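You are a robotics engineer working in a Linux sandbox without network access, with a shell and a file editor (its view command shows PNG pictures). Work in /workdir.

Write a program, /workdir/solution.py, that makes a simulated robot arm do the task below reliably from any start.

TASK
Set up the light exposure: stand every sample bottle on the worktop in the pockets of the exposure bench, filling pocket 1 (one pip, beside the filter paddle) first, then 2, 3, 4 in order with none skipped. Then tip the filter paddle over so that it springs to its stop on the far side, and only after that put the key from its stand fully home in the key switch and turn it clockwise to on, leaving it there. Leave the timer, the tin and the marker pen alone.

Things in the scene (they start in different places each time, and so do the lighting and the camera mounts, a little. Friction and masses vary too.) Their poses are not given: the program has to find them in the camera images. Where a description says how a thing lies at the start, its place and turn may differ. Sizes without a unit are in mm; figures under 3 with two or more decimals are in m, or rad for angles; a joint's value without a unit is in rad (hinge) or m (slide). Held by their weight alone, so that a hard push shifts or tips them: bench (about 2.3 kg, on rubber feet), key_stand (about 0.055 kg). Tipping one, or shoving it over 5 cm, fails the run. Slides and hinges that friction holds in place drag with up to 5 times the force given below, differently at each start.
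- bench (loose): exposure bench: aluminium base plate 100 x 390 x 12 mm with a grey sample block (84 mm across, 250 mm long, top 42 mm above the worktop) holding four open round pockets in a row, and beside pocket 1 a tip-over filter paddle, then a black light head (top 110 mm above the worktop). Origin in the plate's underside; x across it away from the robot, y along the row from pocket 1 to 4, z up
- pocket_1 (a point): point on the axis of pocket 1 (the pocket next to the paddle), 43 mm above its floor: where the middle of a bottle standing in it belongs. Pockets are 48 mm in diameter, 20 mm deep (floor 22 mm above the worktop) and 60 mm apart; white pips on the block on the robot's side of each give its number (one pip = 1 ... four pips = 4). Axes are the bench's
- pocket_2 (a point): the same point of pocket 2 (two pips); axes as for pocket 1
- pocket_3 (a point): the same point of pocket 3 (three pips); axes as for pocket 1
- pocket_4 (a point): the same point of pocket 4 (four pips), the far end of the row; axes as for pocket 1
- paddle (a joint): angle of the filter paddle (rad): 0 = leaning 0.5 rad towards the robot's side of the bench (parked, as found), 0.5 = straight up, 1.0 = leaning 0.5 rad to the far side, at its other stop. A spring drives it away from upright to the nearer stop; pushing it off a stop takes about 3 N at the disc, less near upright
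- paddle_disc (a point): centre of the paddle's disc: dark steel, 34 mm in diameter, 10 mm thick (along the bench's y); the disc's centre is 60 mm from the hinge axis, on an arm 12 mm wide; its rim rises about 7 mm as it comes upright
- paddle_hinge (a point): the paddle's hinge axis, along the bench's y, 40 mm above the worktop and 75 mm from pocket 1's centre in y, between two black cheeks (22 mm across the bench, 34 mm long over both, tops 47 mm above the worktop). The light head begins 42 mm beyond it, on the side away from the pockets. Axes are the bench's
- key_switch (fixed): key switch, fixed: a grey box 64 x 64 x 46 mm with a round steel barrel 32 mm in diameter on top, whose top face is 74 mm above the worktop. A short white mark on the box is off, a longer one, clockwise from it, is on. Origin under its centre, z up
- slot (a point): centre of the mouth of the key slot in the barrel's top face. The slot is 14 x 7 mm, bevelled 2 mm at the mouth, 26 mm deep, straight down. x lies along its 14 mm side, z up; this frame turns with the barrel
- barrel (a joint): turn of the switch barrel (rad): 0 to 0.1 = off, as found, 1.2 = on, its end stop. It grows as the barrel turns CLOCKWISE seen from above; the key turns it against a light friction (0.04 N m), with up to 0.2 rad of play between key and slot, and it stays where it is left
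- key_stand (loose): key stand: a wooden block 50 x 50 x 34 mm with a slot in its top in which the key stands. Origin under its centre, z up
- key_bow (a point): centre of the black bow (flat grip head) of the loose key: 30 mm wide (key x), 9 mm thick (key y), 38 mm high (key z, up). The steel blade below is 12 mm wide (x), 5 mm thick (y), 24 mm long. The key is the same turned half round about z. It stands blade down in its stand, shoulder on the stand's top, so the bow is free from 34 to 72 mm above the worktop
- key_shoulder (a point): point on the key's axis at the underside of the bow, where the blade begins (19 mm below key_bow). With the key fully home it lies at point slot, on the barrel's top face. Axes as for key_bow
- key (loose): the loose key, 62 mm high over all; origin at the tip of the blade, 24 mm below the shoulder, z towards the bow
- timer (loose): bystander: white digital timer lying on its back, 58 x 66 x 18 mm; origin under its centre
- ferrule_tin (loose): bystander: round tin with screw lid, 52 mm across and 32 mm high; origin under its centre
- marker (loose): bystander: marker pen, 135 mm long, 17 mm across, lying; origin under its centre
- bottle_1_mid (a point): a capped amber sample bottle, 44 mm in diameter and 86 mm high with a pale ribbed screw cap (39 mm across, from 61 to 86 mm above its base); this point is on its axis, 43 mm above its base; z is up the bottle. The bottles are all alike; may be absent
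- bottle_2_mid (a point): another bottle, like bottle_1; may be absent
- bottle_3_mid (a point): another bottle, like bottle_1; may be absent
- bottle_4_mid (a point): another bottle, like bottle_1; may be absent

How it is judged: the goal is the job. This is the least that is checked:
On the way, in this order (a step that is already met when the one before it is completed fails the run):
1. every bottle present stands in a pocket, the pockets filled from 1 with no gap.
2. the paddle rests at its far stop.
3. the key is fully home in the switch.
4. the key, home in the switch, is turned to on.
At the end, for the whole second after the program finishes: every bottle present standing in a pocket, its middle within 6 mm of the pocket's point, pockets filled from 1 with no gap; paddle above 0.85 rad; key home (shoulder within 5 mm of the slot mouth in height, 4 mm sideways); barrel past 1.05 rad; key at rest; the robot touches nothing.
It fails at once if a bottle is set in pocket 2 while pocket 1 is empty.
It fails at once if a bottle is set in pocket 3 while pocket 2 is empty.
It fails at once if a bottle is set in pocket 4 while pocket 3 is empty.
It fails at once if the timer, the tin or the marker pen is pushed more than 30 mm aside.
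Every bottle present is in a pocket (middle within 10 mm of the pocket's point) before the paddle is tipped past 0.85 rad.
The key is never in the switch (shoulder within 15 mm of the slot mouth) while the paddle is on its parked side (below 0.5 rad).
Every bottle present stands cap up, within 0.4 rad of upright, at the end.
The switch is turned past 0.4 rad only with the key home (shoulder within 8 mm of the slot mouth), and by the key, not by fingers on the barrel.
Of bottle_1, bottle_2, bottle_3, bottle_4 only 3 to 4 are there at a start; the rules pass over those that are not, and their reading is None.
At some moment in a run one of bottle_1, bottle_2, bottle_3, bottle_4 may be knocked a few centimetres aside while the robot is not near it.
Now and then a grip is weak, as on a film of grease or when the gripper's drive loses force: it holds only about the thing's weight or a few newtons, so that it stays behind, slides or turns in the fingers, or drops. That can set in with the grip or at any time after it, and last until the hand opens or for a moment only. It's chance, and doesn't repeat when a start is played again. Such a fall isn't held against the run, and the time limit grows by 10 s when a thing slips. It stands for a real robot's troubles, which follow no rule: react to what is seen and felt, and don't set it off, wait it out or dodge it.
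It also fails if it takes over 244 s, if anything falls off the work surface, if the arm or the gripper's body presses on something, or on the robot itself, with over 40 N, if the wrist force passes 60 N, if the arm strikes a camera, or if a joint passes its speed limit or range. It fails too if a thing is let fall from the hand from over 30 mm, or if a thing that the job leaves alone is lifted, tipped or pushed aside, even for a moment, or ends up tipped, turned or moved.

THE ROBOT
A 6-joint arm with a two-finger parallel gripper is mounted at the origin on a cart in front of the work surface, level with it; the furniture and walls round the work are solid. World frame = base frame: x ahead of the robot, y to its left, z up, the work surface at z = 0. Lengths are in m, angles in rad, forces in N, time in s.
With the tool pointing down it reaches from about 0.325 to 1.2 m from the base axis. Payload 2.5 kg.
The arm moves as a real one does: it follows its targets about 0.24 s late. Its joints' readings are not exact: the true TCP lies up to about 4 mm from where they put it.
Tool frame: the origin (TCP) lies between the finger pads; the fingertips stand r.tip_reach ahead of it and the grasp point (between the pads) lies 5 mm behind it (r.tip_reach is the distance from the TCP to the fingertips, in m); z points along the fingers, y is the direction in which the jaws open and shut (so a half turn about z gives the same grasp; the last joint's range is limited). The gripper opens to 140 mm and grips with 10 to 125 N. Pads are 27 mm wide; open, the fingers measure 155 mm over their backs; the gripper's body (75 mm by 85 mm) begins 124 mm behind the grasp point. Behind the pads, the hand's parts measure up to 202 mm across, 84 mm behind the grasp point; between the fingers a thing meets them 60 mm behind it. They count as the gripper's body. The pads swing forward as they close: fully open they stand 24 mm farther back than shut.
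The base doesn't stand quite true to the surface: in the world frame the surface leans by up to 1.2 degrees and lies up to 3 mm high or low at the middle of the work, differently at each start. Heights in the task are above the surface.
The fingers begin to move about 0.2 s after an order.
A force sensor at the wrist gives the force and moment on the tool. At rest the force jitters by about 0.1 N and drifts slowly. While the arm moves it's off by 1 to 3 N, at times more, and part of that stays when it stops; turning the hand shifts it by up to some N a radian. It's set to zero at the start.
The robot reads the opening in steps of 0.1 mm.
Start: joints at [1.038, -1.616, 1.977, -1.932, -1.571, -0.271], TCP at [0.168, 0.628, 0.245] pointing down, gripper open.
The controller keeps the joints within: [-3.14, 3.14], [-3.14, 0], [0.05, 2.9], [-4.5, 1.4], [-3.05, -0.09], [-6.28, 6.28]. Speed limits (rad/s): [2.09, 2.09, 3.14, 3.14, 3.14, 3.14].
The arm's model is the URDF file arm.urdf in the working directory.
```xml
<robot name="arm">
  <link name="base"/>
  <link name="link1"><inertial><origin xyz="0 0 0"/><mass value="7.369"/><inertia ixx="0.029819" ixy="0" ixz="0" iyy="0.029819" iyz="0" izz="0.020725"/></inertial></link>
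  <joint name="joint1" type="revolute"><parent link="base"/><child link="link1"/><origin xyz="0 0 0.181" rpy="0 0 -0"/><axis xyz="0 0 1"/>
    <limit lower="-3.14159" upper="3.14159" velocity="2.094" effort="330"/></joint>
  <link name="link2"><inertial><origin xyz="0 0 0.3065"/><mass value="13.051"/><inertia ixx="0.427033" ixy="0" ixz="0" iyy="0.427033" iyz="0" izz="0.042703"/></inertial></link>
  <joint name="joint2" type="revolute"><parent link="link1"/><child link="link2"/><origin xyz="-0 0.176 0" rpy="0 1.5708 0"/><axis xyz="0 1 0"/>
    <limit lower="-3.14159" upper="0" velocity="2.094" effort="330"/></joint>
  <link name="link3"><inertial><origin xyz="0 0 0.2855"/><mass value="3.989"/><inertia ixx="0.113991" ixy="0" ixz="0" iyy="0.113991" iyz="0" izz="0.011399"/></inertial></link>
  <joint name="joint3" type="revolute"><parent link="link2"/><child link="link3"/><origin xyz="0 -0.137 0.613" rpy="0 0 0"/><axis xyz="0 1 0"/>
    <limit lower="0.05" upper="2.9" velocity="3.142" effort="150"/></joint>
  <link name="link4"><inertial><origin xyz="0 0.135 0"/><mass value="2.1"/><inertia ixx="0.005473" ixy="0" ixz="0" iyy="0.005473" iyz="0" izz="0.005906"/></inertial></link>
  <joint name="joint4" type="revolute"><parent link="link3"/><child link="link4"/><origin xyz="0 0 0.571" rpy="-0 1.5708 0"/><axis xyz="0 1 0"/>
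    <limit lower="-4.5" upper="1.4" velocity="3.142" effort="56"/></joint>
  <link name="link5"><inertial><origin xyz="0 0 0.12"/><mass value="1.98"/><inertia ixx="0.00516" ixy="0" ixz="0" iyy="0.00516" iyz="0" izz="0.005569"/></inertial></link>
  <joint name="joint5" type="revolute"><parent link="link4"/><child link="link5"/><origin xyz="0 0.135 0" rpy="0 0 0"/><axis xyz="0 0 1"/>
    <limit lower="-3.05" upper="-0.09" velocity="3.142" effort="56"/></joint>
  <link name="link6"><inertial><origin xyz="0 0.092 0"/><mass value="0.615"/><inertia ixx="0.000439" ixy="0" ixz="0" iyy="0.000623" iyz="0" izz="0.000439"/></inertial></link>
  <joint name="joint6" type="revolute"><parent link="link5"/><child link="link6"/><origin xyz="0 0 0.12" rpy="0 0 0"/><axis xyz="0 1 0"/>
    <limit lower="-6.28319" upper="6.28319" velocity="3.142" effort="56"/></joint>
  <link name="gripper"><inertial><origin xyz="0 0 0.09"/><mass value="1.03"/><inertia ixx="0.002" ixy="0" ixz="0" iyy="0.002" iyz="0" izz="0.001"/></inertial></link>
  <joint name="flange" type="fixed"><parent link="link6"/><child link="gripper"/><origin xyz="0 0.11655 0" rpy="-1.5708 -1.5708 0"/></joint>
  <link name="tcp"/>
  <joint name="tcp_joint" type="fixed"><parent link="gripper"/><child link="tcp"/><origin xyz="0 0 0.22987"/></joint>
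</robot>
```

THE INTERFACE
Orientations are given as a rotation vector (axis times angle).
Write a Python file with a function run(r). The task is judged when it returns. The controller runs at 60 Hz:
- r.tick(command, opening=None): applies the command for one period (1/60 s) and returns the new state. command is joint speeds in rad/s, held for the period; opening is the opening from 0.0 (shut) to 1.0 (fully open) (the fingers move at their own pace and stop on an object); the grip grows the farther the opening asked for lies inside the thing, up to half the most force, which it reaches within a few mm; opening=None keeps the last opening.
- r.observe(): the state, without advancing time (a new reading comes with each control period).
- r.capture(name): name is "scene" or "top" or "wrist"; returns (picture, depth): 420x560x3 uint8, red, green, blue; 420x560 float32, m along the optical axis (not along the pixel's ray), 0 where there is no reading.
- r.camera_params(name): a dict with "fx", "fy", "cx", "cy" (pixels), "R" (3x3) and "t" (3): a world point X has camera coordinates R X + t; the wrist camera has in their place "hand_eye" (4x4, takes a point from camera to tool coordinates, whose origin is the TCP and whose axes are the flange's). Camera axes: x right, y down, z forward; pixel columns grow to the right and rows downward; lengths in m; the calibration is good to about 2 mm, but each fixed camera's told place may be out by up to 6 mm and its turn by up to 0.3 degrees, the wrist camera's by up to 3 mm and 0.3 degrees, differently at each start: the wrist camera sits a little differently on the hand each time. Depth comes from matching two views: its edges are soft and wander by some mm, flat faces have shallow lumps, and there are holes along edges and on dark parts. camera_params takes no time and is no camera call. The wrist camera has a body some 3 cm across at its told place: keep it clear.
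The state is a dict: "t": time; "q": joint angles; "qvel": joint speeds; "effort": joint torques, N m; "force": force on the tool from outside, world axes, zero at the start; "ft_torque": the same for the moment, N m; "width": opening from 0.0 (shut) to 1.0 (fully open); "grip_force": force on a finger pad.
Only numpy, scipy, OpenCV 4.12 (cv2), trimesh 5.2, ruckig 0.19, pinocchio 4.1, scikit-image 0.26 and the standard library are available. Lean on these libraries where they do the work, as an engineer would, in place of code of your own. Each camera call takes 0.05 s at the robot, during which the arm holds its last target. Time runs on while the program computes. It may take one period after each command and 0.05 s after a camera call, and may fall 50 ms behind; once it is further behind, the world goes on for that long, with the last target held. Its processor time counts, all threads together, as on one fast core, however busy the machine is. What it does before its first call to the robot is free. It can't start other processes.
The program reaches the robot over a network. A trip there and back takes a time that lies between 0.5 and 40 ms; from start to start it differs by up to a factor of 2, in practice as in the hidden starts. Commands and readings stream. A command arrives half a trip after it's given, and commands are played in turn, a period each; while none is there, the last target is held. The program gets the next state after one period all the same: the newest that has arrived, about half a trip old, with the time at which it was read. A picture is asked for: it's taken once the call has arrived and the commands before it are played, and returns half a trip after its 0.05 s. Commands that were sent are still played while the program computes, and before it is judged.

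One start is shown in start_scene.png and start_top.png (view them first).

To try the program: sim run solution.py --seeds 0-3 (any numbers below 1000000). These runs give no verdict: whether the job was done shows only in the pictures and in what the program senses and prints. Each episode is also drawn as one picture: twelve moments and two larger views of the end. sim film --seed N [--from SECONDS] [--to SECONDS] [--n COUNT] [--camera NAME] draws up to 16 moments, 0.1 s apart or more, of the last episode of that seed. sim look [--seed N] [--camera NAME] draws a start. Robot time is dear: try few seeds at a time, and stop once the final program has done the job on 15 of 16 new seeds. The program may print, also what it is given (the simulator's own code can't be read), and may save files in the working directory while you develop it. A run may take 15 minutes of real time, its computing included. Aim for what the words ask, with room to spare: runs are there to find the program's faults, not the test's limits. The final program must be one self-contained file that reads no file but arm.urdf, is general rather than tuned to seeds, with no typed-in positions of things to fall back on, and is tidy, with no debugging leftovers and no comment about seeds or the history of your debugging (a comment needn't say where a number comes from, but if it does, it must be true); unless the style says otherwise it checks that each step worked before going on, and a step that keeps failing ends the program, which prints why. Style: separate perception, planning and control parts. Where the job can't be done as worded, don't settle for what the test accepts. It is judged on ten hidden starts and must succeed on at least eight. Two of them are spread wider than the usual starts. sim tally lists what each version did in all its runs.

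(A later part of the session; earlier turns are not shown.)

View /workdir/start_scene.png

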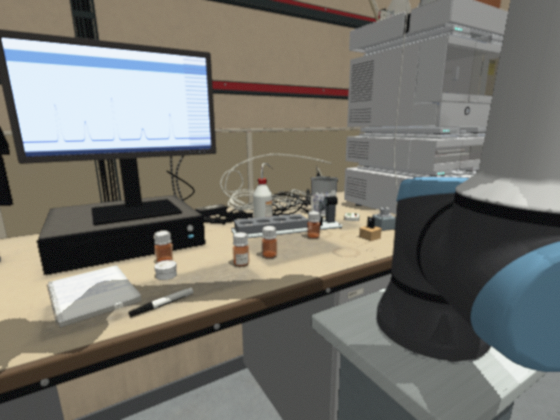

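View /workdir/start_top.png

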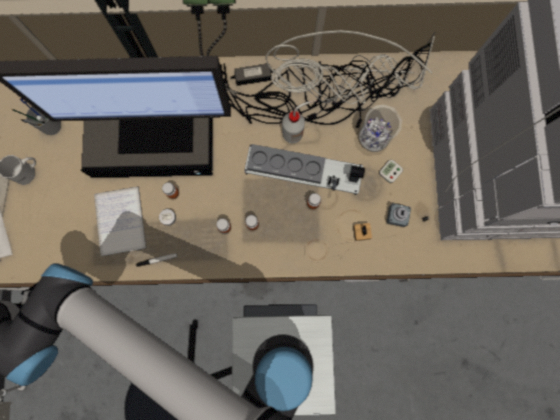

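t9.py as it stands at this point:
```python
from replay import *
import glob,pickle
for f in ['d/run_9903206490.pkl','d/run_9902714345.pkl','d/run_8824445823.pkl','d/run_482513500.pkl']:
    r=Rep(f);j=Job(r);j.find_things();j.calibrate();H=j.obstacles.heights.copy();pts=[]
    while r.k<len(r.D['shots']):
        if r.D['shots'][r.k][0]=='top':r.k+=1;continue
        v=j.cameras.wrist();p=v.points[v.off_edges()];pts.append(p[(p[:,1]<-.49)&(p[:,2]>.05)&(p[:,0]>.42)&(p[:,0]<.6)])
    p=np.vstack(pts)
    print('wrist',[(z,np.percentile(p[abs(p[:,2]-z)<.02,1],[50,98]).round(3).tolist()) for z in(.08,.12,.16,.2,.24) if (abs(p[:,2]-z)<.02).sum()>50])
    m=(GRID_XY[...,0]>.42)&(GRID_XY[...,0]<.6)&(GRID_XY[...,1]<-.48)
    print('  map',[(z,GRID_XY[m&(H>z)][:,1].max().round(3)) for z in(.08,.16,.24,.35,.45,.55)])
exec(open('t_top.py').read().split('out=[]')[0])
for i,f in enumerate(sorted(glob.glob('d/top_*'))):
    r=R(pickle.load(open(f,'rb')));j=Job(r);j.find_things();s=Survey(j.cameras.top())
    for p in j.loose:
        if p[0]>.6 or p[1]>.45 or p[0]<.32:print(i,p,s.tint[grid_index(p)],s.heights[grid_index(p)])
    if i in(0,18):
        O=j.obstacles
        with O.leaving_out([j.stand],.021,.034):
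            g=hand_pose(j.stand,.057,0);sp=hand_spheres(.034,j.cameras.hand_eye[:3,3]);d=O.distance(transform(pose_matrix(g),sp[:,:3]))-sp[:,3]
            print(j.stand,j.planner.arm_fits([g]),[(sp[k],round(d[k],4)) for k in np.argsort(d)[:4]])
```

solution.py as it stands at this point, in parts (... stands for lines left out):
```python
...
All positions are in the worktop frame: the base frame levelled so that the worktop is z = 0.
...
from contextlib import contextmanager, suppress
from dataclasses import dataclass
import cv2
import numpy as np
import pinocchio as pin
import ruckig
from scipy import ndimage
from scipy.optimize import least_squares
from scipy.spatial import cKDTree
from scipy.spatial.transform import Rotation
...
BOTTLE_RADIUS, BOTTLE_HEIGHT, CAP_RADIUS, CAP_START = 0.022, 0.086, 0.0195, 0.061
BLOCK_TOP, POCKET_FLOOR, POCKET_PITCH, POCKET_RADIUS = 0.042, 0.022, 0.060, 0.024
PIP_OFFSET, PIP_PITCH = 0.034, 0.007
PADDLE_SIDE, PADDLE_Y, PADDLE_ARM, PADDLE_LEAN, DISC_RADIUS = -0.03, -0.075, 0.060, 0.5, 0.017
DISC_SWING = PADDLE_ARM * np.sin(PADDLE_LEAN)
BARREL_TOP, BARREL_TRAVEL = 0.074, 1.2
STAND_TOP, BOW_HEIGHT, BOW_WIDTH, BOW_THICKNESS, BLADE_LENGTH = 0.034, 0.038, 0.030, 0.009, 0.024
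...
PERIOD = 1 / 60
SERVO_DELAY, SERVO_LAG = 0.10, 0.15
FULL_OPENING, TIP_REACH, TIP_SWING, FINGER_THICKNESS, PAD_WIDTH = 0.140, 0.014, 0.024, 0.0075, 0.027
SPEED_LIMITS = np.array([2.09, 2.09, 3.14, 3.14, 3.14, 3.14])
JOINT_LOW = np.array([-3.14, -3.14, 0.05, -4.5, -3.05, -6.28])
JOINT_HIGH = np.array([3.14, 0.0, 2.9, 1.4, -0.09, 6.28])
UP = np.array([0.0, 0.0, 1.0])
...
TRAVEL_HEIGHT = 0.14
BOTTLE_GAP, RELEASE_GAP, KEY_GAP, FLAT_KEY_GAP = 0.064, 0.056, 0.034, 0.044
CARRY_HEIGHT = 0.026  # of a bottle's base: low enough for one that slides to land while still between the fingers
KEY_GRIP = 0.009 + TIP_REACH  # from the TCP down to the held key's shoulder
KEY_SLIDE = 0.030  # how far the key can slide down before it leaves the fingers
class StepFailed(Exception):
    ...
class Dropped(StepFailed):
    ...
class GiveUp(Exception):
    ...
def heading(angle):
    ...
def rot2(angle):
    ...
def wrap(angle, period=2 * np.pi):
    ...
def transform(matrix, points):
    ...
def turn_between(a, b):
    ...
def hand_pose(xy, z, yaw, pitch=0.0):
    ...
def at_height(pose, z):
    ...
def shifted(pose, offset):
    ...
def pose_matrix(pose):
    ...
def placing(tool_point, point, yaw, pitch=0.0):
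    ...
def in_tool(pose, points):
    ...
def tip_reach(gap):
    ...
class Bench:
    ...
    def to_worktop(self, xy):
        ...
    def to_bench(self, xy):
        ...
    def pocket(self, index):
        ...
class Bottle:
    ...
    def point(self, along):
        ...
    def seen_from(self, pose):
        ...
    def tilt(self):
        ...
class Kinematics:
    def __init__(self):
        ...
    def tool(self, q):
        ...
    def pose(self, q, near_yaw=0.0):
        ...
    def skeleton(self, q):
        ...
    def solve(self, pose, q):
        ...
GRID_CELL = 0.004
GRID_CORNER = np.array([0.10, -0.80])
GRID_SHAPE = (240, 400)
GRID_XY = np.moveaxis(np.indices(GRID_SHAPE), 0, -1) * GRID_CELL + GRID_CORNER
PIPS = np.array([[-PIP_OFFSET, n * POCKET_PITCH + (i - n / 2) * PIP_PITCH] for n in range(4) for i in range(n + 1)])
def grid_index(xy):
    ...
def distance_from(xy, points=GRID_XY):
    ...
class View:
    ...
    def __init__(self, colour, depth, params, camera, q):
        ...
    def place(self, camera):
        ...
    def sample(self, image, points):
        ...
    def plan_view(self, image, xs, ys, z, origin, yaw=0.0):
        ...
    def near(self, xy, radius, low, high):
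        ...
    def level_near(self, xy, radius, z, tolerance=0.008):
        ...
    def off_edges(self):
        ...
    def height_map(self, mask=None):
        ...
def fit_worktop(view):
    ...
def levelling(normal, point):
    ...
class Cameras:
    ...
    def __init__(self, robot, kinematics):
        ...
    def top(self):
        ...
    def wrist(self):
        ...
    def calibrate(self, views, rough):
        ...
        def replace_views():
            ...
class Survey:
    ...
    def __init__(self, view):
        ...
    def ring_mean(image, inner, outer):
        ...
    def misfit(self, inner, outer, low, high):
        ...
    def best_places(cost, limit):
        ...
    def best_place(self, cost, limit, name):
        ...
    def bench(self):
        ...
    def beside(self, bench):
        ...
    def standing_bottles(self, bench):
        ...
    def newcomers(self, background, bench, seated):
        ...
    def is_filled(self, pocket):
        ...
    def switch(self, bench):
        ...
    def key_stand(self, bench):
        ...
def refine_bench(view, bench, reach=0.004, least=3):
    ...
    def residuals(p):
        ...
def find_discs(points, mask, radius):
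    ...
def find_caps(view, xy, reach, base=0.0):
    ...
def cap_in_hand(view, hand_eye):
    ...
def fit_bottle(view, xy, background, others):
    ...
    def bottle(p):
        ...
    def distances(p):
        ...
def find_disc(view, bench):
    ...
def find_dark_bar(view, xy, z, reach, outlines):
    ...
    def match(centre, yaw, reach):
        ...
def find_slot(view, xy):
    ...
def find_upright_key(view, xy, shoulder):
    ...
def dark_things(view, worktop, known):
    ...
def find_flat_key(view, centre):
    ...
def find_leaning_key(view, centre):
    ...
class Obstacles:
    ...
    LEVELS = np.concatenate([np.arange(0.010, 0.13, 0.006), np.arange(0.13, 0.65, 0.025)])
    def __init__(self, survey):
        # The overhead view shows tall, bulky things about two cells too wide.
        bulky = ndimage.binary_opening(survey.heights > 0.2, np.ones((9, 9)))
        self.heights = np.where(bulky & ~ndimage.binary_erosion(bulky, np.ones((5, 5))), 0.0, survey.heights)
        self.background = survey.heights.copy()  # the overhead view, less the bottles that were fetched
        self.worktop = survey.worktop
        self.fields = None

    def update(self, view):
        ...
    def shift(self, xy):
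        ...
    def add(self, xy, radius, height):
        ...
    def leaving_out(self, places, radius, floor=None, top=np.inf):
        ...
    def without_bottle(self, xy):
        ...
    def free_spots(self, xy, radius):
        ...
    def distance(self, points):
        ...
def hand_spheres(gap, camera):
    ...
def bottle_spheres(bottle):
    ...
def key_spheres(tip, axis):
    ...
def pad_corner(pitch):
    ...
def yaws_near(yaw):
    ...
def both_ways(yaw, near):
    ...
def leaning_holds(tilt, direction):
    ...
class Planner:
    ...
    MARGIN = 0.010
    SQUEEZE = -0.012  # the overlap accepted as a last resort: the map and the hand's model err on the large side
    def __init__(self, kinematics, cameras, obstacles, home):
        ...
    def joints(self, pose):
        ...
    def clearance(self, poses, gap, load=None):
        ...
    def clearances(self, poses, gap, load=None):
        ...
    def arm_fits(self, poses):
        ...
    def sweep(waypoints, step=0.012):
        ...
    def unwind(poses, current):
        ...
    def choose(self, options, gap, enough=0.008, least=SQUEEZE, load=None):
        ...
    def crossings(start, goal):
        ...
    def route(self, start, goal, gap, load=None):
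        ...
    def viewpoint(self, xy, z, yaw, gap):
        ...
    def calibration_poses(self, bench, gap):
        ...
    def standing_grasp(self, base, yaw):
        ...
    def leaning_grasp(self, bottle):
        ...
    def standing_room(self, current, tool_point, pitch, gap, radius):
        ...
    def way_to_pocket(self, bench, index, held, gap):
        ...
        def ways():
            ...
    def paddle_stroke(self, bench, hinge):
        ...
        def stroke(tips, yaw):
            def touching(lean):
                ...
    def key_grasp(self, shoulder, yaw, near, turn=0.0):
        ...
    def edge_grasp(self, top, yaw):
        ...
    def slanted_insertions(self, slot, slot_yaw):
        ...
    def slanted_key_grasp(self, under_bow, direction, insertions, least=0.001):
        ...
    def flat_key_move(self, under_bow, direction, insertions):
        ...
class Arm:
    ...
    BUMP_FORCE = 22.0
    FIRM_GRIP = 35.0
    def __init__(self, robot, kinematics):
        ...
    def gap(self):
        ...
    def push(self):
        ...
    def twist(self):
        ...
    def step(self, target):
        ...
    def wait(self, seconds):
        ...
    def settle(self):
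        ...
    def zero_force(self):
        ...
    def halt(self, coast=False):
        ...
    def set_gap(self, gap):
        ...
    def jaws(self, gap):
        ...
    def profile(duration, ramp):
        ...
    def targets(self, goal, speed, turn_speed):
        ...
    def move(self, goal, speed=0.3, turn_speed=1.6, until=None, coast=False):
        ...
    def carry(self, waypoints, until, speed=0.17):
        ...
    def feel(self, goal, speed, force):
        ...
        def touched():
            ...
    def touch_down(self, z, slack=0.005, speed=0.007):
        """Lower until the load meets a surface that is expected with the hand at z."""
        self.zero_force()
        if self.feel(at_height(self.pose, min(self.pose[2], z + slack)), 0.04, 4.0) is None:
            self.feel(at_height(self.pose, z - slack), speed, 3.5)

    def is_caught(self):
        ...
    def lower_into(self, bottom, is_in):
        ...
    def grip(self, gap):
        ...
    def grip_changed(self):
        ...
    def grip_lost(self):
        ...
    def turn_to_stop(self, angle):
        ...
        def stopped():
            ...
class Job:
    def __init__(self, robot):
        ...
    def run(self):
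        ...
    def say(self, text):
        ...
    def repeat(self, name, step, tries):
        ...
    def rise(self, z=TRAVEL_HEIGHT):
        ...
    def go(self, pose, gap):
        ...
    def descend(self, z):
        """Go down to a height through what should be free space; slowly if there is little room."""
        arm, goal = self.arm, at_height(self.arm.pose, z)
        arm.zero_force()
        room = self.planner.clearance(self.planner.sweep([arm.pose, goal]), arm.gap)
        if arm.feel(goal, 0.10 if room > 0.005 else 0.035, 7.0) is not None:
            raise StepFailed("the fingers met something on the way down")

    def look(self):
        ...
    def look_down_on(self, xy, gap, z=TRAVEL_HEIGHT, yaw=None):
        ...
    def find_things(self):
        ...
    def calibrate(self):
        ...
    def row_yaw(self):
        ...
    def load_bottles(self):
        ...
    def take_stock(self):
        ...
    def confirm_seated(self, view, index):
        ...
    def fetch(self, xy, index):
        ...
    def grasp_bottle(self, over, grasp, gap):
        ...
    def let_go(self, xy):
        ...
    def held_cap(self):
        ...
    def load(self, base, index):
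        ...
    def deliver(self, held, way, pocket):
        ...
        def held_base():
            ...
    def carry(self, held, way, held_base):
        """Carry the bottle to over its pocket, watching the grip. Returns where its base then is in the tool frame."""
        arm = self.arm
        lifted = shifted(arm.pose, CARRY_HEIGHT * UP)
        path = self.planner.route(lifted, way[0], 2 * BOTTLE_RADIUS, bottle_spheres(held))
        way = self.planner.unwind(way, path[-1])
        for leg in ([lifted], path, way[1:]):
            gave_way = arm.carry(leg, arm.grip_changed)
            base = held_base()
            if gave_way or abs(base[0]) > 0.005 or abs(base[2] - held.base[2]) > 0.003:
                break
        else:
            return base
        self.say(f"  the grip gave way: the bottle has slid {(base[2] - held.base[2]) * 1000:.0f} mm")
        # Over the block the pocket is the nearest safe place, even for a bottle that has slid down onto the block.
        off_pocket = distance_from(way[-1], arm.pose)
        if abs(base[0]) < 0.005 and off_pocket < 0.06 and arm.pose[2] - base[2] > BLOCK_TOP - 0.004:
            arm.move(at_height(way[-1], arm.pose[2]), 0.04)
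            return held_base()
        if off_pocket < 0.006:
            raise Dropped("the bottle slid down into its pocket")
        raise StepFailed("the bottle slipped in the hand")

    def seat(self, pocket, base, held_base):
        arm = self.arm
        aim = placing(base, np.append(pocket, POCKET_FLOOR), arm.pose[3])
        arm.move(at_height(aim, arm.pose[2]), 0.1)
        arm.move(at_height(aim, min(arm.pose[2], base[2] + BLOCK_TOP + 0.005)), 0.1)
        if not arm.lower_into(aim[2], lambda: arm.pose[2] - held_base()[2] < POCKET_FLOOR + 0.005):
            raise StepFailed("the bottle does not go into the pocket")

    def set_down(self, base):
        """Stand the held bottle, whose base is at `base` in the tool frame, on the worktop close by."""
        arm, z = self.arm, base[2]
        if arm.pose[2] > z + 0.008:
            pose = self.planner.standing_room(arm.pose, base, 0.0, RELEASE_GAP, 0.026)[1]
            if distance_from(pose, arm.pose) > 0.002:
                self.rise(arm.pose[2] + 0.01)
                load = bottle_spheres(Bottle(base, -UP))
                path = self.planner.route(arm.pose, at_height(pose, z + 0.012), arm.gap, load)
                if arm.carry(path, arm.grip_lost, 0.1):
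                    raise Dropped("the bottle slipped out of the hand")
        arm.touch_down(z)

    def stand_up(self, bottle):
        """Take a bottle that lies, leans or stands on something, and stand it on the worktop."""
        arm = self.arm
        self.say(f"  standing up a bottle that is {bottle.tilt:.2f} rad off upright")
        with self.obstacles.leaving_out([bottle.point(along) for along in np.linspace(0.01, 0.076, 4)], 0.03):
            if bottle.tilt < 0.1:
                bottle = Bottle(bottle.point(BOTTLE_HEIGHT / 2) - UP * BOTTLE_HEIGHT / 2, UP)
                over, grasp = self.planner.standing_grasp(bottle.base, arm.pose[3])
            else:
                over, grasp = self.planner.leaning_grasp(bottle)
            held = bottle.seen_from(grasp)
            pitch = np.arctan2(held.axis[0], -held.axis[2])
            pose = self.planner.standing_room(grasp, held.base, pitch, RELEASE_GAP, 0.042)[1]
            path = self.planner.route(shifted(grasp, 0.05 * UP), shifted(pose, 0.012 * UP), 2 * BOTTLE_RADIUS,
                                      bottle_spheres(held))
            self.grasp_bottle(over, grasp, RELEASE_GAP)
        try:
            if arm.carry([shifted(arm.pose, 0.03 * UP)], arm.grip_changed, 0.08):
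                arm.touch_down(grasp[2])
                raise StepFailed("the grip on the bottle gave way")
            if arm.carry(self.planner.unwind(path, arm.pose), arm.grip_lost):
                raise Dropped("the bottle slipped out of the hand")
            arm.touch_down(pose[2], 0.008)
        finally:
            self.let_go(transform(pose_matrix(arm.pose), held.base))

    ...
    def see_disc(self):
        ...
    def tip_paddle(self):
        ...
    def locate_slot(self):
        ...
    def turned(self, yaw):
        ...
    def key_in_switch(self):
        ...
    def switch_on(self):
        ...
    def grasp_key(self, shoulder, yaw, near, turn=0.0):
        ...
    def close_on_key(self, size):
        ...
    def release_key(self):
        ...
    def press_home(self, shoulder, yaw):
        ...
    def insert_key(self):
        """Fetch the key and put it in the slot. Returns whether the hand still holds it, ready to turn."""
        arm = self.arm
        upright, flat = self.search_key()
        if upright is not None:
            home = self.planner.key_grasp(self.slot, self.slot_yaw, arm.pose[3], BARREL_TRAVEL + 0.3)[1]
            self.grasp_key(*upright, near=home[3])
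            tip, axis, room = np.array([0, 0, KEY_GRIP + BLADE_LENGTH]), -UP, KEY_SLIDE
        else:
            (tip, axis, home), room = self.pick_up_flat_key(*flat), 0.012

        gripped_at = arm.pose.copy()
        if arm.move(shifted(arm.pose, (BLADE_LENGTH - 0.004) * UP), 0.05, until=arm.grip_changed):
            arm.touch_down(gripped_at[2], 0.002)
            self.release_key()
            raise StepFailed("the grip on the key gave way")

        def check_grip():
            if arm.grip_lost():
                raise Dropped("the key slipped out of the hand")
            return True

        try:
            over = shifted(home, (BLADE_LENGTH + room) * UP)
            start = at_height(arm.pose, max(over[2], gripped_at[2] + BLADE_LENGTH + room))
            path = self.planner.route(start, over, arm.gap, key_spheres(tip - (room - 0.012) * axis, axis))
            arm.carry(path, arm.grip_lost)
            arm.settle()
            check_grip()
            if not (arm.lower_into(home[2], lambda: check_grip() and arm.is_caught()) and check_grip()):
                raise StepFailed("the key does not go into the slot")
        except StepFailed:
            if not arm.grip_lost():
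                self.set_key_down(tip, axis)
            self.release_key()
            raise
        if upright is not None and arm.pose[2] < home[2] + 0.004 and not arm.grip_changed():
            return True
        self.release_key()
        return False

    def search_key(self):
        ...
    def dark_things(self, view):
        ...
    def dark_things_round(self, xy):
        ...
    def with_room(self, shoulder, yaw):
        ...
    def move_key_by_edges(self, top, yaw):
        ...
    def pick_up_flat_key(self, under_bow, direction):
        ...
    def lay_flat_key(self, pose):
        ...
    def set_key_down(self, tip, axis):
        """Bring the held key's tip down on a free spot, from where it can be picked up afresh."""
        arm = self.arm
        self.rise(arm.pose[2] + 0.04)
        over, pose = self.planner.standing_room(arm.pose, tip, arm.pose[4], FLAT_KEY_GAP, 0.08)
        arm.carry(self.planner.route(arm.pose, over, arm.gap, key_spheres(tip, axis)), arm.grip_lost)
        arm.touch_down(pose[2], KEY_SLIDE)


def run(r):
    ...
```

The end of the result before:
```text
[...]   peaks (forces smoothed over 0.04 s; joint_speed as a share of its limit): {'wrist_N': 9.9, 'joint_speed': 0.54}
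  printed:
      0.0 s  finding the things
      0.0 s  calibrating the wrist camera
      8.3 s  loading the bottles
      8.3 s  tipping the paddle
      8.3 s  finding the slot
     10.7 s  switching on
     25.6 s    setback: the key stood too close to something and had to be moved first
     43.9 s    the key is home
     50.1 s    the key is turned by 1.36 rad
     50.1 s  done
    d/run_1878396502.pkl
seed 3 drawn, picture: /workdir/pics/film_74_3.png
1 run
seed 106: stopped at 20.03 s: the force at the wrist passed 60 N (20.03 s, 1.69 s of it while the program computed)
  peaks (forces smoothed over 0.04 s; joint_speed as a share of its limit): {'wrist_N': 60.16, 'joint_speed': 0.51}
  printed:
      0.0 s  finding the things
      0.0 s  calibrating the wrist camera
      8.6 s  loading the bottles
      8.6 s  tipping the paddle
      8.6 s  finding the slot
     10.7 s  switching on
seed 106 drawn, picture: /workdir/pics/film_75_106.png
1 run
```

```bash
cd /workdir; sim film --seed 106 --from 12 --to 20.1 --n 12 --camera wrist;sim film --seed 106 --from 17 --to 20.1 --n 4 --camera top; cat > t9.py <<'E'
exec(open('t_top.py').read().split('out=[]')[0])
np.set_printoptions(precision=3,suppress=True,linewidth=170)
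for i,f in enumerate(sorted(glob.glob('d/top_*'))):
    if i in(0,18):
        r=R(pickle.load(open(f,'rb')));j=Job(r);j.find_things();O=j.obstacles
        with O.leaving_out([j.stand],.021,.034):
          for y in(0,np.pi,1.57,-1.57):
            g=hand_pose(j.stand,.057,y);sp=hand_spheres(.034,j.cameras.hand_eye[:3,3]);d=O.distance(transform(pose_matrix(g),sp[:,:3]))-sp[:,3]
            print(j.stand,j.planner.arm_fits([g]),[(sp[k],round(d[k],4)) for k in np.argsort(d)[:2]])
          a,b=grid_index(j.stand);print((O.heights[a-1:a+2,b-22:b+9]*1000).astype(int))
E
python t9.py
```

View /workdir/pics/part_8_106.png

View /workdir/pics/part_9_106.png

```text
picture: /workdir/pics/part_8_106.png
picture: /workdir/pics/part_9_106.png
[ 0.524 -0.427] True [(array([-0.009, -0.021,  0.009,  0.005]), np.float64(0.0094)), (array([ 0.   , -0.021,  0.009,  0.005]), np.float64(0.0094))]
[ 0.524 -0.427] True [(array([-0.009, -0.021,  0.009,  0.005]), np.float64(0.0094)), (array([ 0.   , -0.021,  0.009,  0.005]), np.float64(0.0094))]
[ 0.524 -0.427] True [(array([-0.009,  0.021,  0.009,  0.005]), np.float64(-0.0026)), (array([0.   , 0.021, 0.009, 0.005]), np.float64(0.0034))]
[ 0.524 -0.427] True [(array([ 0.009, -0.021,  0.009,  0.005]), np.float64(-0.0026)), (array([ 0.   , -0.021,  0.009,  0.005]), np.float64(0.0034))]
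[[ 2  2  2  0  0  0  0  0  0  0  0  0  2  9 12 17 24 32 33 34 34 34 34 34 34 34 34 34 34 28 17]
 [ 4  3  3  2  0  0  0  0  0  0  0  0  3  8 12 18 24 32 33 34 34 34 34 34 34 34 34 34 35 28 14]
 [ 5  4  3  1  0  1  0  0  0  0  0  2  3  7 12 21 23 32 34 34 34 34 34 34 34 34 34 34 33 24 10]]
[ 0.558 -0.453] True [(array([-0.007,  0.052, -0.145,  0.013]), np.float64(-0.013)), (array([-0.007,  0.047, -0.12 ,  0.013]), np.float64(-0.009))]
[ 0.558 -0.453] True [(array([ 0.007, -0.052, -0.145,  0.013]), np.float64(-0.013)), (array([-0.007, -0.052, -0.145,  0.013]), np.float64(-0.009))]
[ 0.558 -0.453] True [(array([ 0.   ,  0.   , -0.345,  0.055]), np.float64(-0.003)), (array([ 0.  ,  0.  , -0.24,  0.05]), np.float64(0.002))]
[ 0.558 -0.453] True [(array([ 0.066,  0.023, -0.21 ,  0.03 ]), np.float64(-0.03)), (array([ 0.   ,  0.   , -0.345,  0.055]), np.float64(-0.003))]
[[631 631 631 645 652 660 671   0   0 624   9  10  13  18  21  22  36  34  34  34  34  34  34  34  34  34  32  29  19   1   0]
 [631 631 631 645 647 660 671   0   0 623   9   9  12  13  18  22  31  34  34  34  34  34  34  34  34  34  34  30  19   0   0]
 [631 631 631 640 651 659 681   0   0   7   3   7   9  12  18  19  31  34  34  34  34  34  34  34  34  34  33  30  23   3   0]]
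```

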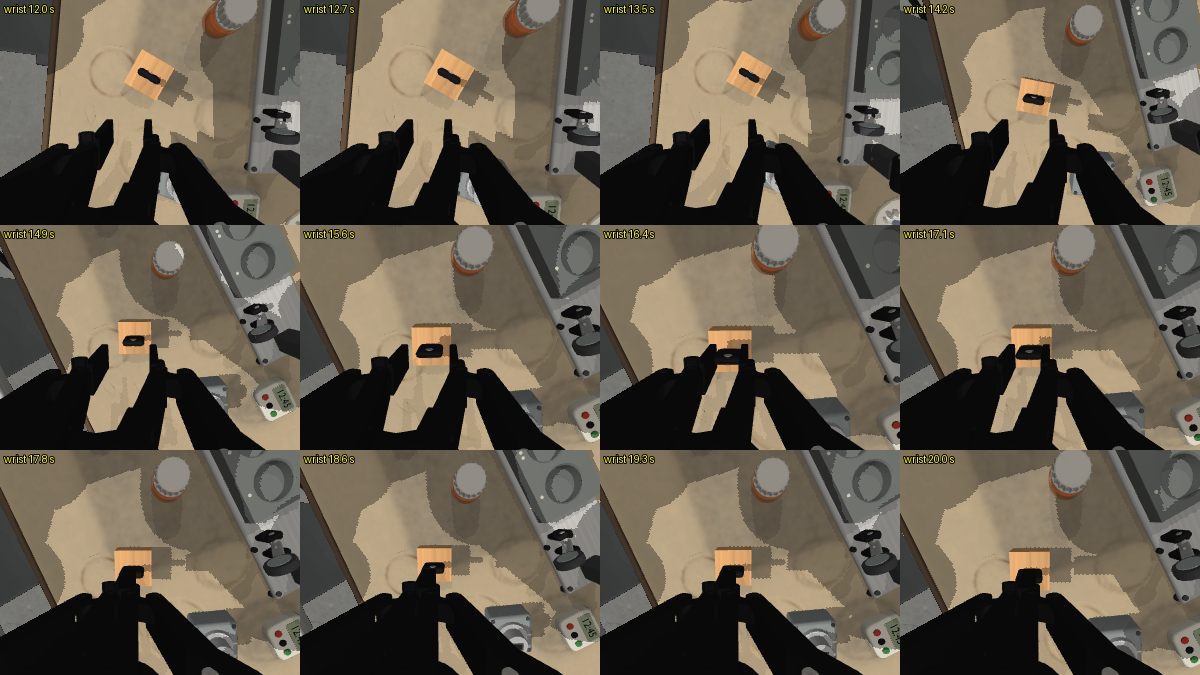

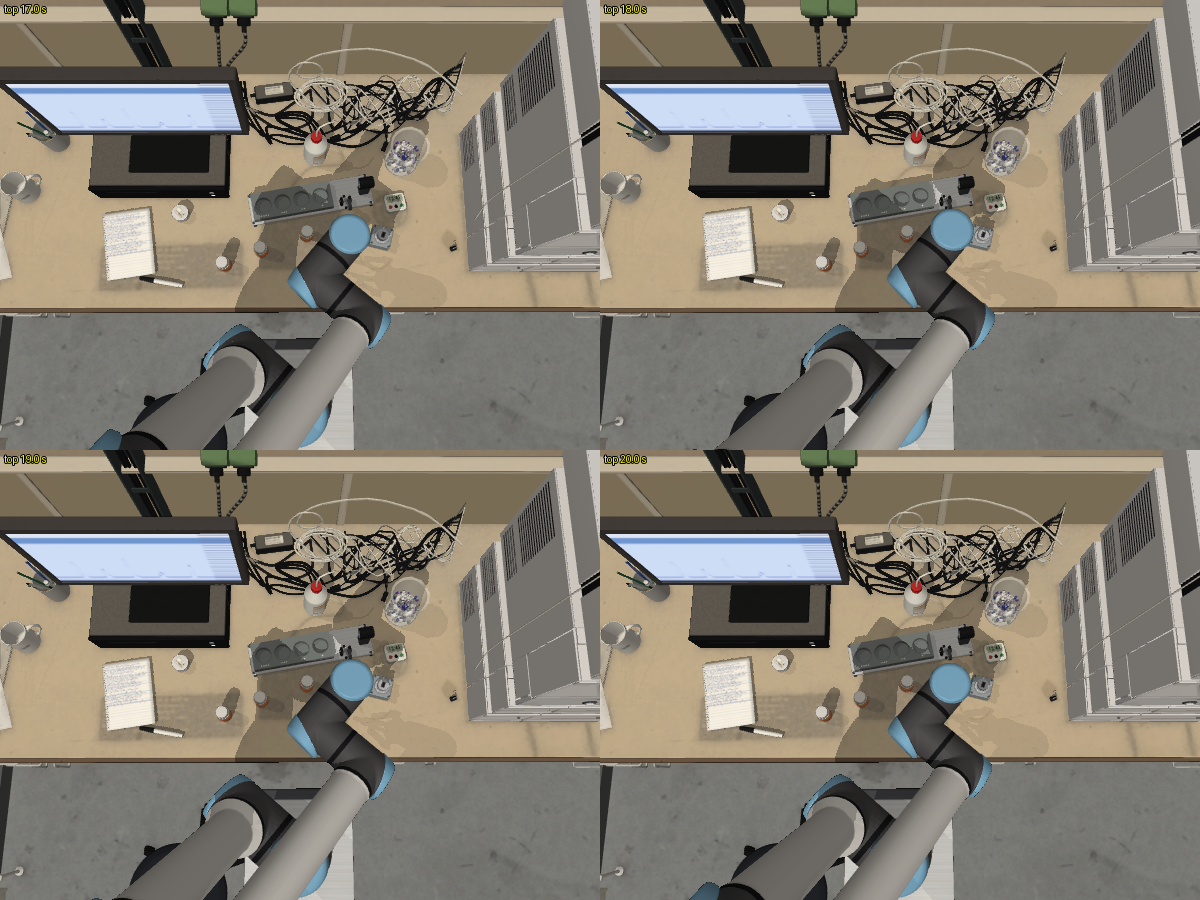

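```bash
cd /workdir; python - <<'E'
exec(open('ed.py').read())
rep('''        self.heights = np.where(bulky & ~ndimage.binary_erosion(bulky, np.ones((5, 5))), 0.0, survey.heights)
''','''        rim = ndimage.binary_dilation(bulky, np.ones((5, 5))) & ~ndimage.binary_erosion(bulky, np.ones((5, 5)))
        self.heights = np.where(rim, 0.0, survey.heights)
''')
rep("min(self.pose[2], z + slack)), 0.04, 4.0)","min(self.pose[2], z + slack)), 0.02, 4.0)")
rep("0.10 if room > 0.005 else 0.035","0.10 if room > 0.004 else 0.022")
rep('''        arm.carry(self.planner.route(arm.pose, over, arm.gap, key_spheres(tip, axis)), arm.grip_lost)
''','''        if arm.carry(self.planner.route(arm.pose, over, arm.gap, key_spheres(tip, axis)), arm.grip_lost):
            raise Dropped("the key slipped out of the hand")
''')
rep('''            if not arm.grip_lost():
                self.set_key_down(tip, axis)
            self.release_key()
            raise
''','''            with suppress(Dropped):
                self.set_key_down(tip, axis)
            self.release_key()
            raise
''')
rep('''        arm = self.arm
        self.rise(arm.pose[2] + 0.04)
''','''        arm = self.arm
        if arm.grip_lost():
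            raise Dropped("the key slipped out of the hand")
        self.rise(arm.pose[2] + 0.04)
''')
rep("        arm.move(at_height(aim, min(arm.pose[2], base[2] + BLOCK_TOP + 0.005)), 0.1)\n","        arm.move(at_height(aim, min(arm.pose[2], base[2] + BLOCK_TOP + 0.016)), 0.06, until=arm.grip_changed)\n")
rep("at_height(pose, z + 0.012), arm.gap, load)","at_height(pose, z + CARRY_HEIGHT), arm.gap, load)")
rep('''shifted(pose, 0.012 * UP), 2 * BOTTLE_RADIUS,
                                      bottle_spheres(held))''','''shifted(pose, CARRY_HEIGHT * UP),
                                      2 * BOTTLE_RADIUS, bottle_spheres(held))''')
save()
E
python t8.py | tr '\n' ' '; echo; awk 'length>120{print FILENAME":"NR": "length}' solution.py; python - <<'E'
import ast,re
s=open('/workdir/solution.py').read();t=ast.parse(s)
names=[n.name for n in ast.walk(t) if isinstance(n,(ast.FunctionDef,ast.ClassDef))]+re.findall(r'\b[A-Z][A-Z_]{2,}\b',s)
print({n for n in names if len(re.findall(r'\b'+n+r'\b',s))<2}); print(re.findall(r'.*print\(.*',s))
E
sim run solution.py --seeds 107,119 || sim run solution.py --seeds 107
```

```text
4 ['key FAIL', 'key FAIL'] 3 [] 4 [] 3 [] 3 ['slot-0.03 -0.004'] 3 [] 4 [] 4 [] 3 [] 4 [] 4 [] 4 [] 4 [] 3 [] 3 [] 3 [] 4 [] 3 [] 4 ['key -0.004', 'key -0.004'] 3 [] 3 [] 3 [] 3 [] 3 [] 4 [] 3 [] 3 [] 3 [] 3 [] 3 [] 3 [] 3 [] 3 [] 3 [] 3 [] 3 [] [ 0.52  -0.152 -0.393  0.33  -0.435  0.34  -0.453] [ 0.648  0.088  0.367  0.576 -0.052  0.562 -0.081] 
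{'INTER_LINEAR', 'MORPH_TOPHAT', 'TM_SQDIFF', 'TM_CCORR', 'LOCAL_WORLD_ALIGNED'}
['        print(f"{self.arm.state[\'t\']:5.1f} s  {text}")', '        print(f"stopped: {failure}")']
seed 107: ran (109.39 s, 2.57 s of it while the program computed)
  peaks (forces smoothed over 0.04 s; joint_speed as a share of its limit): {'wrist_N': 18.63, 'joint_speed': 0.53}
  printed:
      0.0 s  finding the things
      0.0 s  calibrating the wrist camera
      8.2 s  loading the bottles
     23.2 s    pocket 1 is filled
     38.5 s    pocket 2 is filled
     44.4 s    the grip gave way: the bottle has slid 0 mm
     46.6 s    setback: the bottle slipped in the hand
     51.3 s    the grip gave way: the bottle has slid -0 mm
     54.0 s    setback: the bottle slipped in the hand
     69.9 s    pocket 3 is filled
     73.4 s    3 in pockets, 0 left
     73.4 s  tipping the paddle
     85.7 s  finding the slot
     87.2 s  switching on
    101.6 s    the key is home
    107.7 s    the key is turned by 1.33 rad
    107.7 s  done
seed 119: ran (101.22 s, 2.54 s of it while the program computed)
  peaks (forces smoothed over 0.04 s; joint_speed as a share of its limit): {'wrist_N': 11.16, 'joint_speed': 0.53}
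  printed:
      0.0 s  finding the things
      0.0 s  calibrating the wrist camera
      8.2 s  loading the bottles
     23.4 s    pocket 1 is filled
     39.0 s    pocket 2 is filled
     55.2 s    pocket 3 is filled
     58.7 s    3 in pockets, 0 left
     58.7 s  tipping the paddle
     71.0 s  finding the slot
     72.9 s  switching on
     93.5 s    the key is home
     99.5 s    the key is turned by 1.29 rad
     99.5 s  done
seed 107 drawn, picture: /workdir/pics/film_77_107.png
seed 119 drawn, picture: /workdir/pics/film_77_119.png
2 run
```

```bash
cd /workdir; sed -i 's/has slid {(base\[2\] - held.base\[2\]) \* 1000:.0f} mm/has slid {abs(base[2] - held.base[2]) * 1000:.0f} mm/' solution.py; F='finding the|calibrating|loading the|tipping the|switching on|printed|drawn'; sim run solution.py --seeds 2000-2003 | tee f1.txt | grep -Ev "$F"; sim run solution.py --seeds 2004-2007 | tee f2.txt| grep -Ev "$F"
```

```text
seed 2000: ran (94.52 s, 2.66 s of it while the program computed)
  peaks (forces smoothed over 0.04 s; joint_speed as a share of its limit): {'wrist_N': 10.57, 'joint_speed': 0.51}
     23.6 s    pocket 1 is filled
     38.8 s    pocket 2 is filled
     54.1 s    pocket 3 is filled
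     57.6 s    3 in pockets, 0 left
     86.3 s    the key is home
     92.8 s    the key is turned by 1.40 rad
     92.8 s  done
seed 2001: ran (109.92 s, 2.55 s of it while the program computed)
  peaks (forces smoothed over 0.04 s; joint_speed as a share of its limit): {'wrist_N': 14.03, 'joint_speed': 0.55}
     23.4 s    pocket 1 is filled
     38.6 s    pocket 2 is filled
     54.7 s    pocket 3 is filled
     70.6 s    pocket 4 is filled
     74.0 s    4 in pockets, 0 left
    102.2 s    the key is home
    108.2 s    the key is turned by 1.31 rad
    108.2 s  done
seed 2002: ran (110.12 s, 2.83 s of it while the program computed)
  peaks (forces smoothed over 0.04 s; joint_speed as a share of its limit): {'wrist_N': 10.99, 'joint_speed': 0.51}
     23.3 s    pocket 1 is filled
     38.8 s    pocket 2 is filled
     54.3 s    pocket 3 is filled
     69.7 s    pocket 4 is filled
     72.9 s    4 in pockets, 0 left
    102.3 s    the key is home
    108.4 s    the key is turned by 1.32 rad
    108.4 s  done
seed 2003: ran (96.61 s, 2.7 s of it while the program computed)
  peaks (forces smoothed over 0.04 s; joint_speed as a share of its limit): {'wrist_N': 12.08, 'joint_speed': 0.51}
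     23.7 s    pocket 1 is filled
     39.7 s    pocket 2 is filled
     55.4 s    pocket 3 is filled
     58.7 s    3 in pockets, 0 left
     88.8 s    the key is home
     94.9 s    the key is turned by 1.31 rad
     94.9 s  done
4 run
seed 2004: ran (139.38 s, 3.03 s of it while the program computed)
  peaks (forces smoothed over 0.04 s; joint_speed as a share of its limit): {'wrist_N': 16.92, 'joint_speed': 0.51}
     13.5 s    the grip gave way: the bottle has slid 0 mm
     15.7 s    setback: the bottle slipped in the hand
     30.1 s    pocket 1 is filled
     35.6 s    the grip gave way: the bottle has slid 0 mm
     37.8 s    setback: the bottle slipped in the hand
     52.5 s    pocket 2 is filled
     68.7 s    pocket 3 is filled
     79.1 s    the grip gave way: the bottle has slid 4 mm
     83.7 s    setback: the bottle slipped in the hand
     98.3 s    pocket 4 is filled
    101.7 s    4 in pockets, 0 left
    131.8 s    the key is home
    137.6 s    the key is turned by 1.29 rad
    137.6 s  done
seed 2005: ran (134.02 s, 2.83 s of it while the program computed)
  peaks (forces smoothed over 0.04 s; joint_speed as a share of its limit): {'wrist_N': 12.32, 'joint_speed': 0.55}
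     23.2 s    pocket 1 is filled
     39.2 s    pocket 2 is filled
     47.2 s    the grip gave way: the bottle has slid 8 mm
     51.0 s    setback: the bottle slipped in the hand
     66.5 s    pocket 3 is filled
     76.1 s    the grip gave way: the bottle has slid 1 mm
     80.1 s    setback: the bottle slipped in the hand
     94.1 s    pocket 4 is filled
     97.6 s    4 in pockets, 0 left
    126.4 s    the key is home
    132.3 s    the key is turned by 1.29 rad
    132.3 s  done
seed 2006: ran (96.28 s, 2.59 s of it while the program computed)
  peaks (forces smoothed over 0.04 s; joint_speed as a share of its limit): {'wrist_N': 10.99, 'joint_speed': 0.51}
     23.2 s    pocket 1 is filled
     39.0 s    pocket 2 is filled
     55.0 s    pocket 3 is filled
     58.1 s    3 in pockets, 0 left
     88.2 s    the key is home
     94.5 s    the key is turned by 1.37 rad
     94.5 s  done
seed 2007: ran (113.03 s, 2.95 s of it while the program computed)
  peaks (forces smoothed over 0.04 s; joint_speed as a share of its limit): {'wrist_N': 11.75, 'joint_speed': 0.51}
     24.2 s    pocket 1 is filled
     40.2 s    pocket 2 is filled
     56.2 s    pocket 3 is filled
     73.2 s    pocket 4 is filled
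     76.6 s    4 in pockets, 0 left
    105.1 s    the key is home
    111.3 s    the key is turned by 1.34 rad
    111.3 s  done
4 run
```

```bash
cd /workdir; md5sum solution.py; F='finding the|calibrating|loading the|tipping the|switching on|printed|drawn'; sim run solution.py --seeds 2008-2011 | tee f3.txt | grep -Ev "$F"
```

```text
f436b6301cf5dde1f1d7d34b87bef131  solution.py
seed 2008: ran (122.03 s, 3.6 s of it while the program computed)
  peaks (forces smoothed over 0.04 s; joint_speed as a share of its limit): {'wrist_N': 12.26, 'joint_speed': 0.55}
     25.2 s    pocket 1 is filled
     40.5 s    pocket 2 is filled
     56.6 s    pocket 3 is filled
     72.9 s    pocket 4 is filled
     76.4 s    4 in pockets, 0 left
     98.5 s    setback: the grip on the key gave way
    114.0 s    the key is home
    120.3 s    the key is turned by 1.37 rad
    120.3 s  done
seed 2009: ran (97.33 s, 2.83 s of it while the program computed)
  peaks (forces smoothed over 0.04 s; joint_speed as a share of its limit): {'wrist_N': 11.98, 'joint_speed': 0.55}
     23.7 s    pocket 1 is filled
     39.2 s    pocket 2 is filled
     55.8 s    pocket 3 is filled
     59.0 s    3 in pockets, 0 left
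     89.3 s    the key is home
     95.6 s    the key is turned by 1.36 rad
     95.6 s  done
seed 2010: ran (110.07 s, 2.78 s of it while the program computed)
  peaks (forces smoothed over 0.04 s; joint_speed as a share of its limit): {'wrist_N': 12.4, 'joint_speed': 0.55}
     22.4 s    pocket 1 is filled
     37.4 s    pocket 2 is filled
     53.3 s    pocket 3 is filled
     68.9 s    pocket 4 is filled
     72.2 s    4 in pockets, 0 left
    102.1 s    the key is home
    108.3 s    the key is turned by 1.35 rad
    108.3 s  done
seed 2011: ran (100.87 s, 2.62 s of it while the program computed)
  peaks (forces smoothed over 0.04 s; joint_speed as a share of its limit): {'wrist_N': 11.73, 'joint_speed': 0.51}
     25.0 s    pocket 1 is filled
     42.0 s    pocket 2 is filled
     58.5 s    pocket 3 is filled
     62.0 s    3 in pockets, 0 left
     92.8 s    the key is home
     99.1 s    the key is turned by 1.29 rad
     99.1 s  done
4 run
```

```bash
cd /workdir; F='finding the|calibrating|loading the|tipping the|switching on|printed|drawn'; sim run solution.py --seeds 2012-2015 | tee f4.txt | grep -Ev "$F"; ls pics/*_20??.png; python -c "
import cv2,glob
print(cv2.imread(sorted(glob.glob('pics/film_*_2000.png'))[-1]).shape)"
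```

```text
seed 2012: ran (103.43 s, 2.57 s of it while the program computed)
  peaks (forces smoothed over 0.04 s; joint_speed as a share of its limit): {'wrist_N': 20.34, 'joint_speed': 0.51}
     23.3 s    pocket 1 is filled
     39.4 s    pocket 2 is filled
     45.4 s    the grip gave way: the bottle has slid 0 mm
     47.7 s    setback: the bottle slipped in the hand
     64.1 s    pocket 3 is filled
     67.8 s    3 in pockets, 0 left
     95.7 s    the key is home
    101.7 s    the key is turned by 1.29 rad
    101.7 s  done
seed 2013: ran (143.61 s, 3.37 s of it while the program computed)
  peaks (forces smoothed over 0.04 s; joint_speed as a share of its limit): {'wrist_N': 17.99, 'joint_speed': 0.51}
     13.7 s    the grip gave way: the bottle has slid 0 mm
     16.2 s    setback: the bottle slipped in the hand
     30.7 s    pocket 1 is filled
     46.0 s    pocket 2 is filled
     51.9 s    the grip gave way: the bottle has slid 0 mm
     54.1 s    setback: the bottle slipped in the hand
     58.8 s    the grip gave way: the bottle has slid 0 mm
     61.4 s    setback: the bottle slipped in the hand
     76.8 s    pocket 3 is filled
     79.5 s    standing up a bottle that is 0.02 rad off upright
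    104.3 s    pocket 4 is filled
    107.8 s    4 in pockets, 0 left
    136.0 s    the key is home
    141.9 s    the key is turned by 1.29 rad
    141.9 s  done
seed 2014: ran (115.99 s, 2.57 s of it while the program computed)
  peaks (forces smoothed over 0.04 s; joint_speed as a share of its limit): {'wrist_N': 11.77, 'joint_speed': 0.52}
     24.2 s    pocket 1 is filled
     39.3 s    pocket 2 is filled
     54.8 s    pocket 3 is filled
     71.3 s    pocket 4 is filled
     74.7 s    4 in pockets, 0 left
    104.6 s    the key is home
    114.4 s    the key is turned by 1.31 rad
    114.4 s  done
seed 2015: ran (110.85 s, 2.74 s of it while the program computed)
  peaks (forces smoothed over 0.04 s; joint_speed as a share of its limit): {'wrist_N': 11.17, 'joint_speed': 0.54}
     23.9 s    pocket 1 is filled
     39.2 s    pocket 2 is filled
     44.5 s    the grip gave way: the bottle has slid 0 mm
     47.1 s    setback: the bottle slipped in the hand
     51.8 s    the grip gave way: the bottle has slid 0 mm
     54.3 s    setback: the bottle slipped in the hand
     69.4 s    pocket 3 is filled
     73.0 s    3 in pockets, 0 left
    102.8 s    the key is home
    109.1 s    the key is turned by 1.34 rad
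    109.1 s  done
4 run
pics/film_81_2000.png
pics/film_81_2001.png
pics/film_81_2002.png
pics/film_81_2003.png
pics/film_85_2004.png
pics/film_85_2005.png
pics/film_85_2006.png
pics/film_85_2007.png
pics/film_89_2008.png
pics/film_89_2009.png
pics/film_89_2010.png
pics/film_89_2011.png
pics/film_93_2012.png
pics/film_93_2013.png
pics/film_93_2014.png
pics/film_93_2015.png
(1125, 1200, 3)
```

View /workdir/pics/film_93_2013.png

```bash
cd /workdir; grep -n "standing up a bottle" solution.py; grep -n "^def \|^class \|^    def " solution.py | sed -n '95,200p'
```

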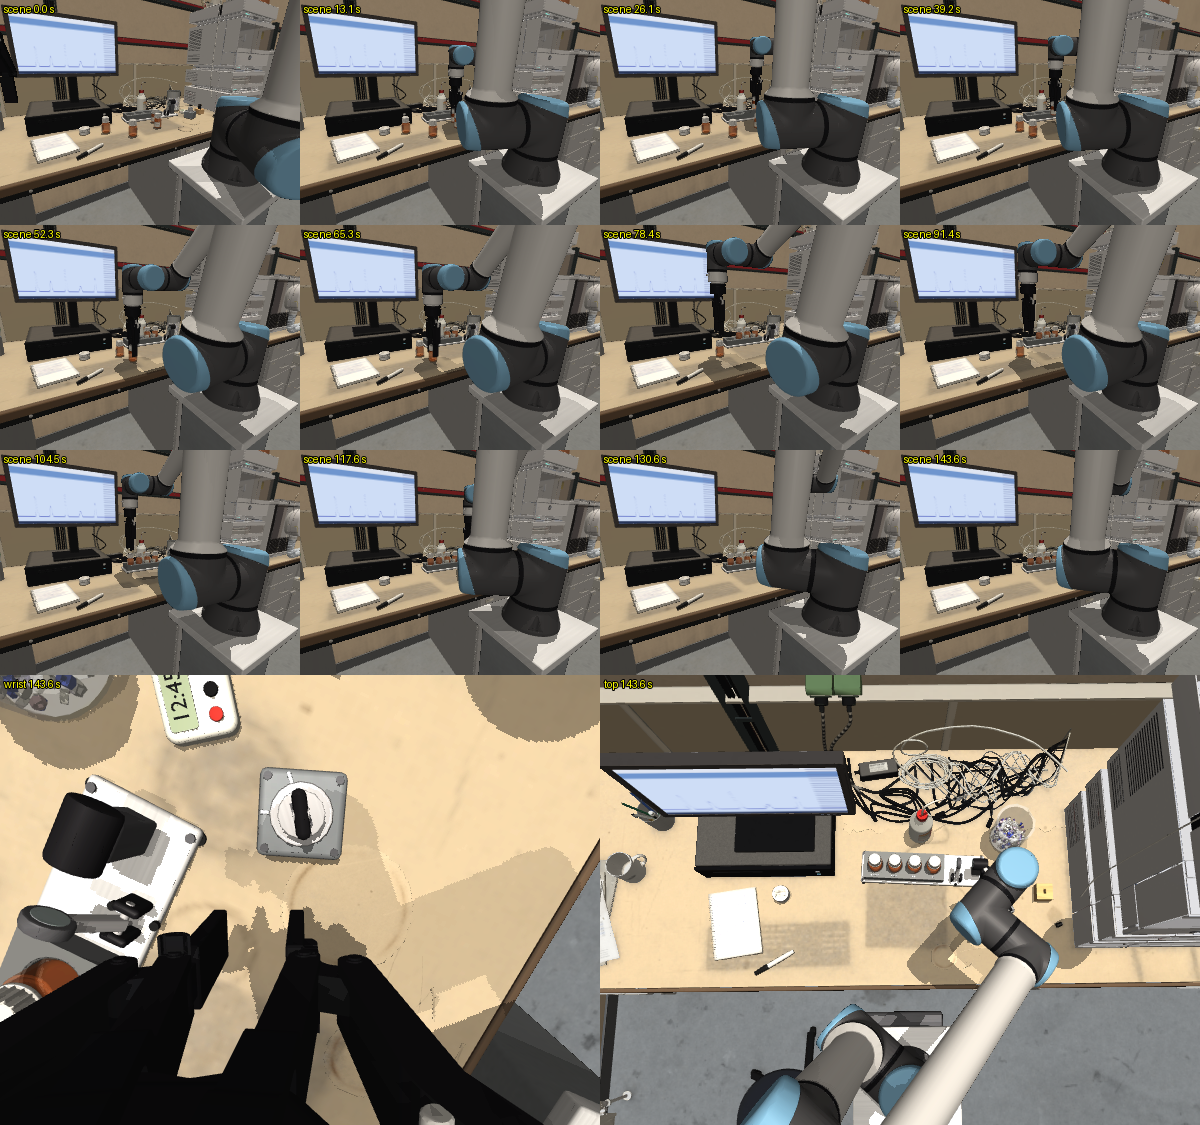

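```text
1513:        self.say(f"  standing up a bottle that is {bottle.tilt:.2f} rad off upright")
807:    def joints(self, pose):
817:    def clearance(self, poses, gap, load=None):
820:    def clearances(self, poses, gap, load=None):
834:    def arm_fits(self, poses):
851:    def sweep(waypoints, step=0.012):
860:    def unwind(poses, current):
866:    def choose(self, options, gap, enough=0.008, least=SQUEEZE, load=None):
880:    def crossings(start, goal):
894:    def route(self, start, goal, gap, load=None):
911:    def viewpoint(self, xy, z, yaw, gap):
918:    def calibration_poses(self, bench, gap):
926:    def standing_grasp(self, base, yaw):
933:    def leaning_grasp(self, bottle):
941:    def standing_room(self, current, tool_point, pitch, gap, radius):
947:    def way_to_pocket(self, bench, index, held, gap):
963:    def paddle_stroke(self, bench, hinge):
983:    def key_grasp(self, shoulder, yaw, near, turn=0.0):
989:    def edge_grasp(self, top, yaw):
996:    def slanted_insertions(self, slot, slot_yaw):
1010:    def slanted_key_grasp(self, under_bow, direction, insertions, least=0.001):
1021:    def flat_key_move(self, under_bow, direction, insertions):
1039:class Arm:
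1045:    def __init__(self, robot, kinematics):
1055:    def gap(self):
1059:    def push(self):
1063:    def twist(self):
1066:    def step(self, target):
1074:    def wait(self, seconds):
1078:    def settle(self):
1084:    def zero_force(self):
1089:    def halt(self, coast=False):
1096:    def set_gap(self, gap):
1099:    def jaws(self, gap):
1110:    def profile(duration, ramp):
1120:    def targets(self, goal, speed, turn_speed):
1138:    def move(self, goal, speed=0.3, turn_speed=1.6, until=None, coast=False):
1154:    def carry(self, waypoints, until, speed=0.17):
1158:    def feel(self, goal, speed, force):
1174:    def touch_down(self, z, slack=0.005, speed=0.007):
1180:    def is_caught(self):
1193:    def lower_into(self, bottom, is_in):
1218:    def grip(self, gap):
1223:    def grip_changed(self):
1226:    def grip_lost(self):
1229:    def turn_to_stop(self, angle):
1246:class Job:
1247:    def __init__(self, robot):
1256:    def run(self):
1265:    def say(self, text):
1268:    def repeat(self, name, step, tries):
1280:    def rise(self, z=TRAVEL_HEIGHT):
1283:    def go(self, pose, gap):
1291:    def descend(self, z):
1299:    def look(self):
1305:    def look_down_on(self, xy, gap, z=TRAVEL_HEIGHT, yaw=None):
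1309:    def find_things(self):
1322:    def calibrate(self):
1346:    def row_yaw(self):
1349:    def load_bottles(self):
1362:    def take_stock(self):
1375:    def confirm_seated(self, view, index):
1382:    def fetch(self, xy, index):
1408:    def grasp_bottle(self, over, grasp, gap):
1416:    def let_go(self, xy):
1423:    def held_cap(self):
1430:    def load(self, base, index):
1451:    def deliver(self, held, way, pocket):
1466:    def carry(self, held, way, held_base):
1489:    def seat(self, pocket, base, held_base):
1497:    def set_down(self, base):
1510:    def stand_up(self, bottle):
1538:    def see_disc(self):
1542:    def tip_paddle(self):
1561:    def locate_slot(self):
1570:    def turned(self, yaw):
1574:    def key_in_switch(self):
1584:    def switch_on(self):
1606:    def grasp_key(self, shoulder, yaw, near, turn=0.0):
1613:    def close_on_key(self, size):
1619:    def release_key(self):
1624:    def press_home(self, shoulder, yaw):
1633:    def insert_key(self):
1674:    def search_key(self):
1696:    def dark_things(self, view):
1701:    def dark_things_round(self, xy):
1714:    def with_room(self, shoulder, yaw):
1722:    def move_key_by_edges(self, top, yaw):
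1735:    def pick_up_flat_key(self, under_bow, direction):
1758:    def lay_flat_key(self, pose):
1774:    def set_key_down(self, tip, axis):
1786:def run(r):
```

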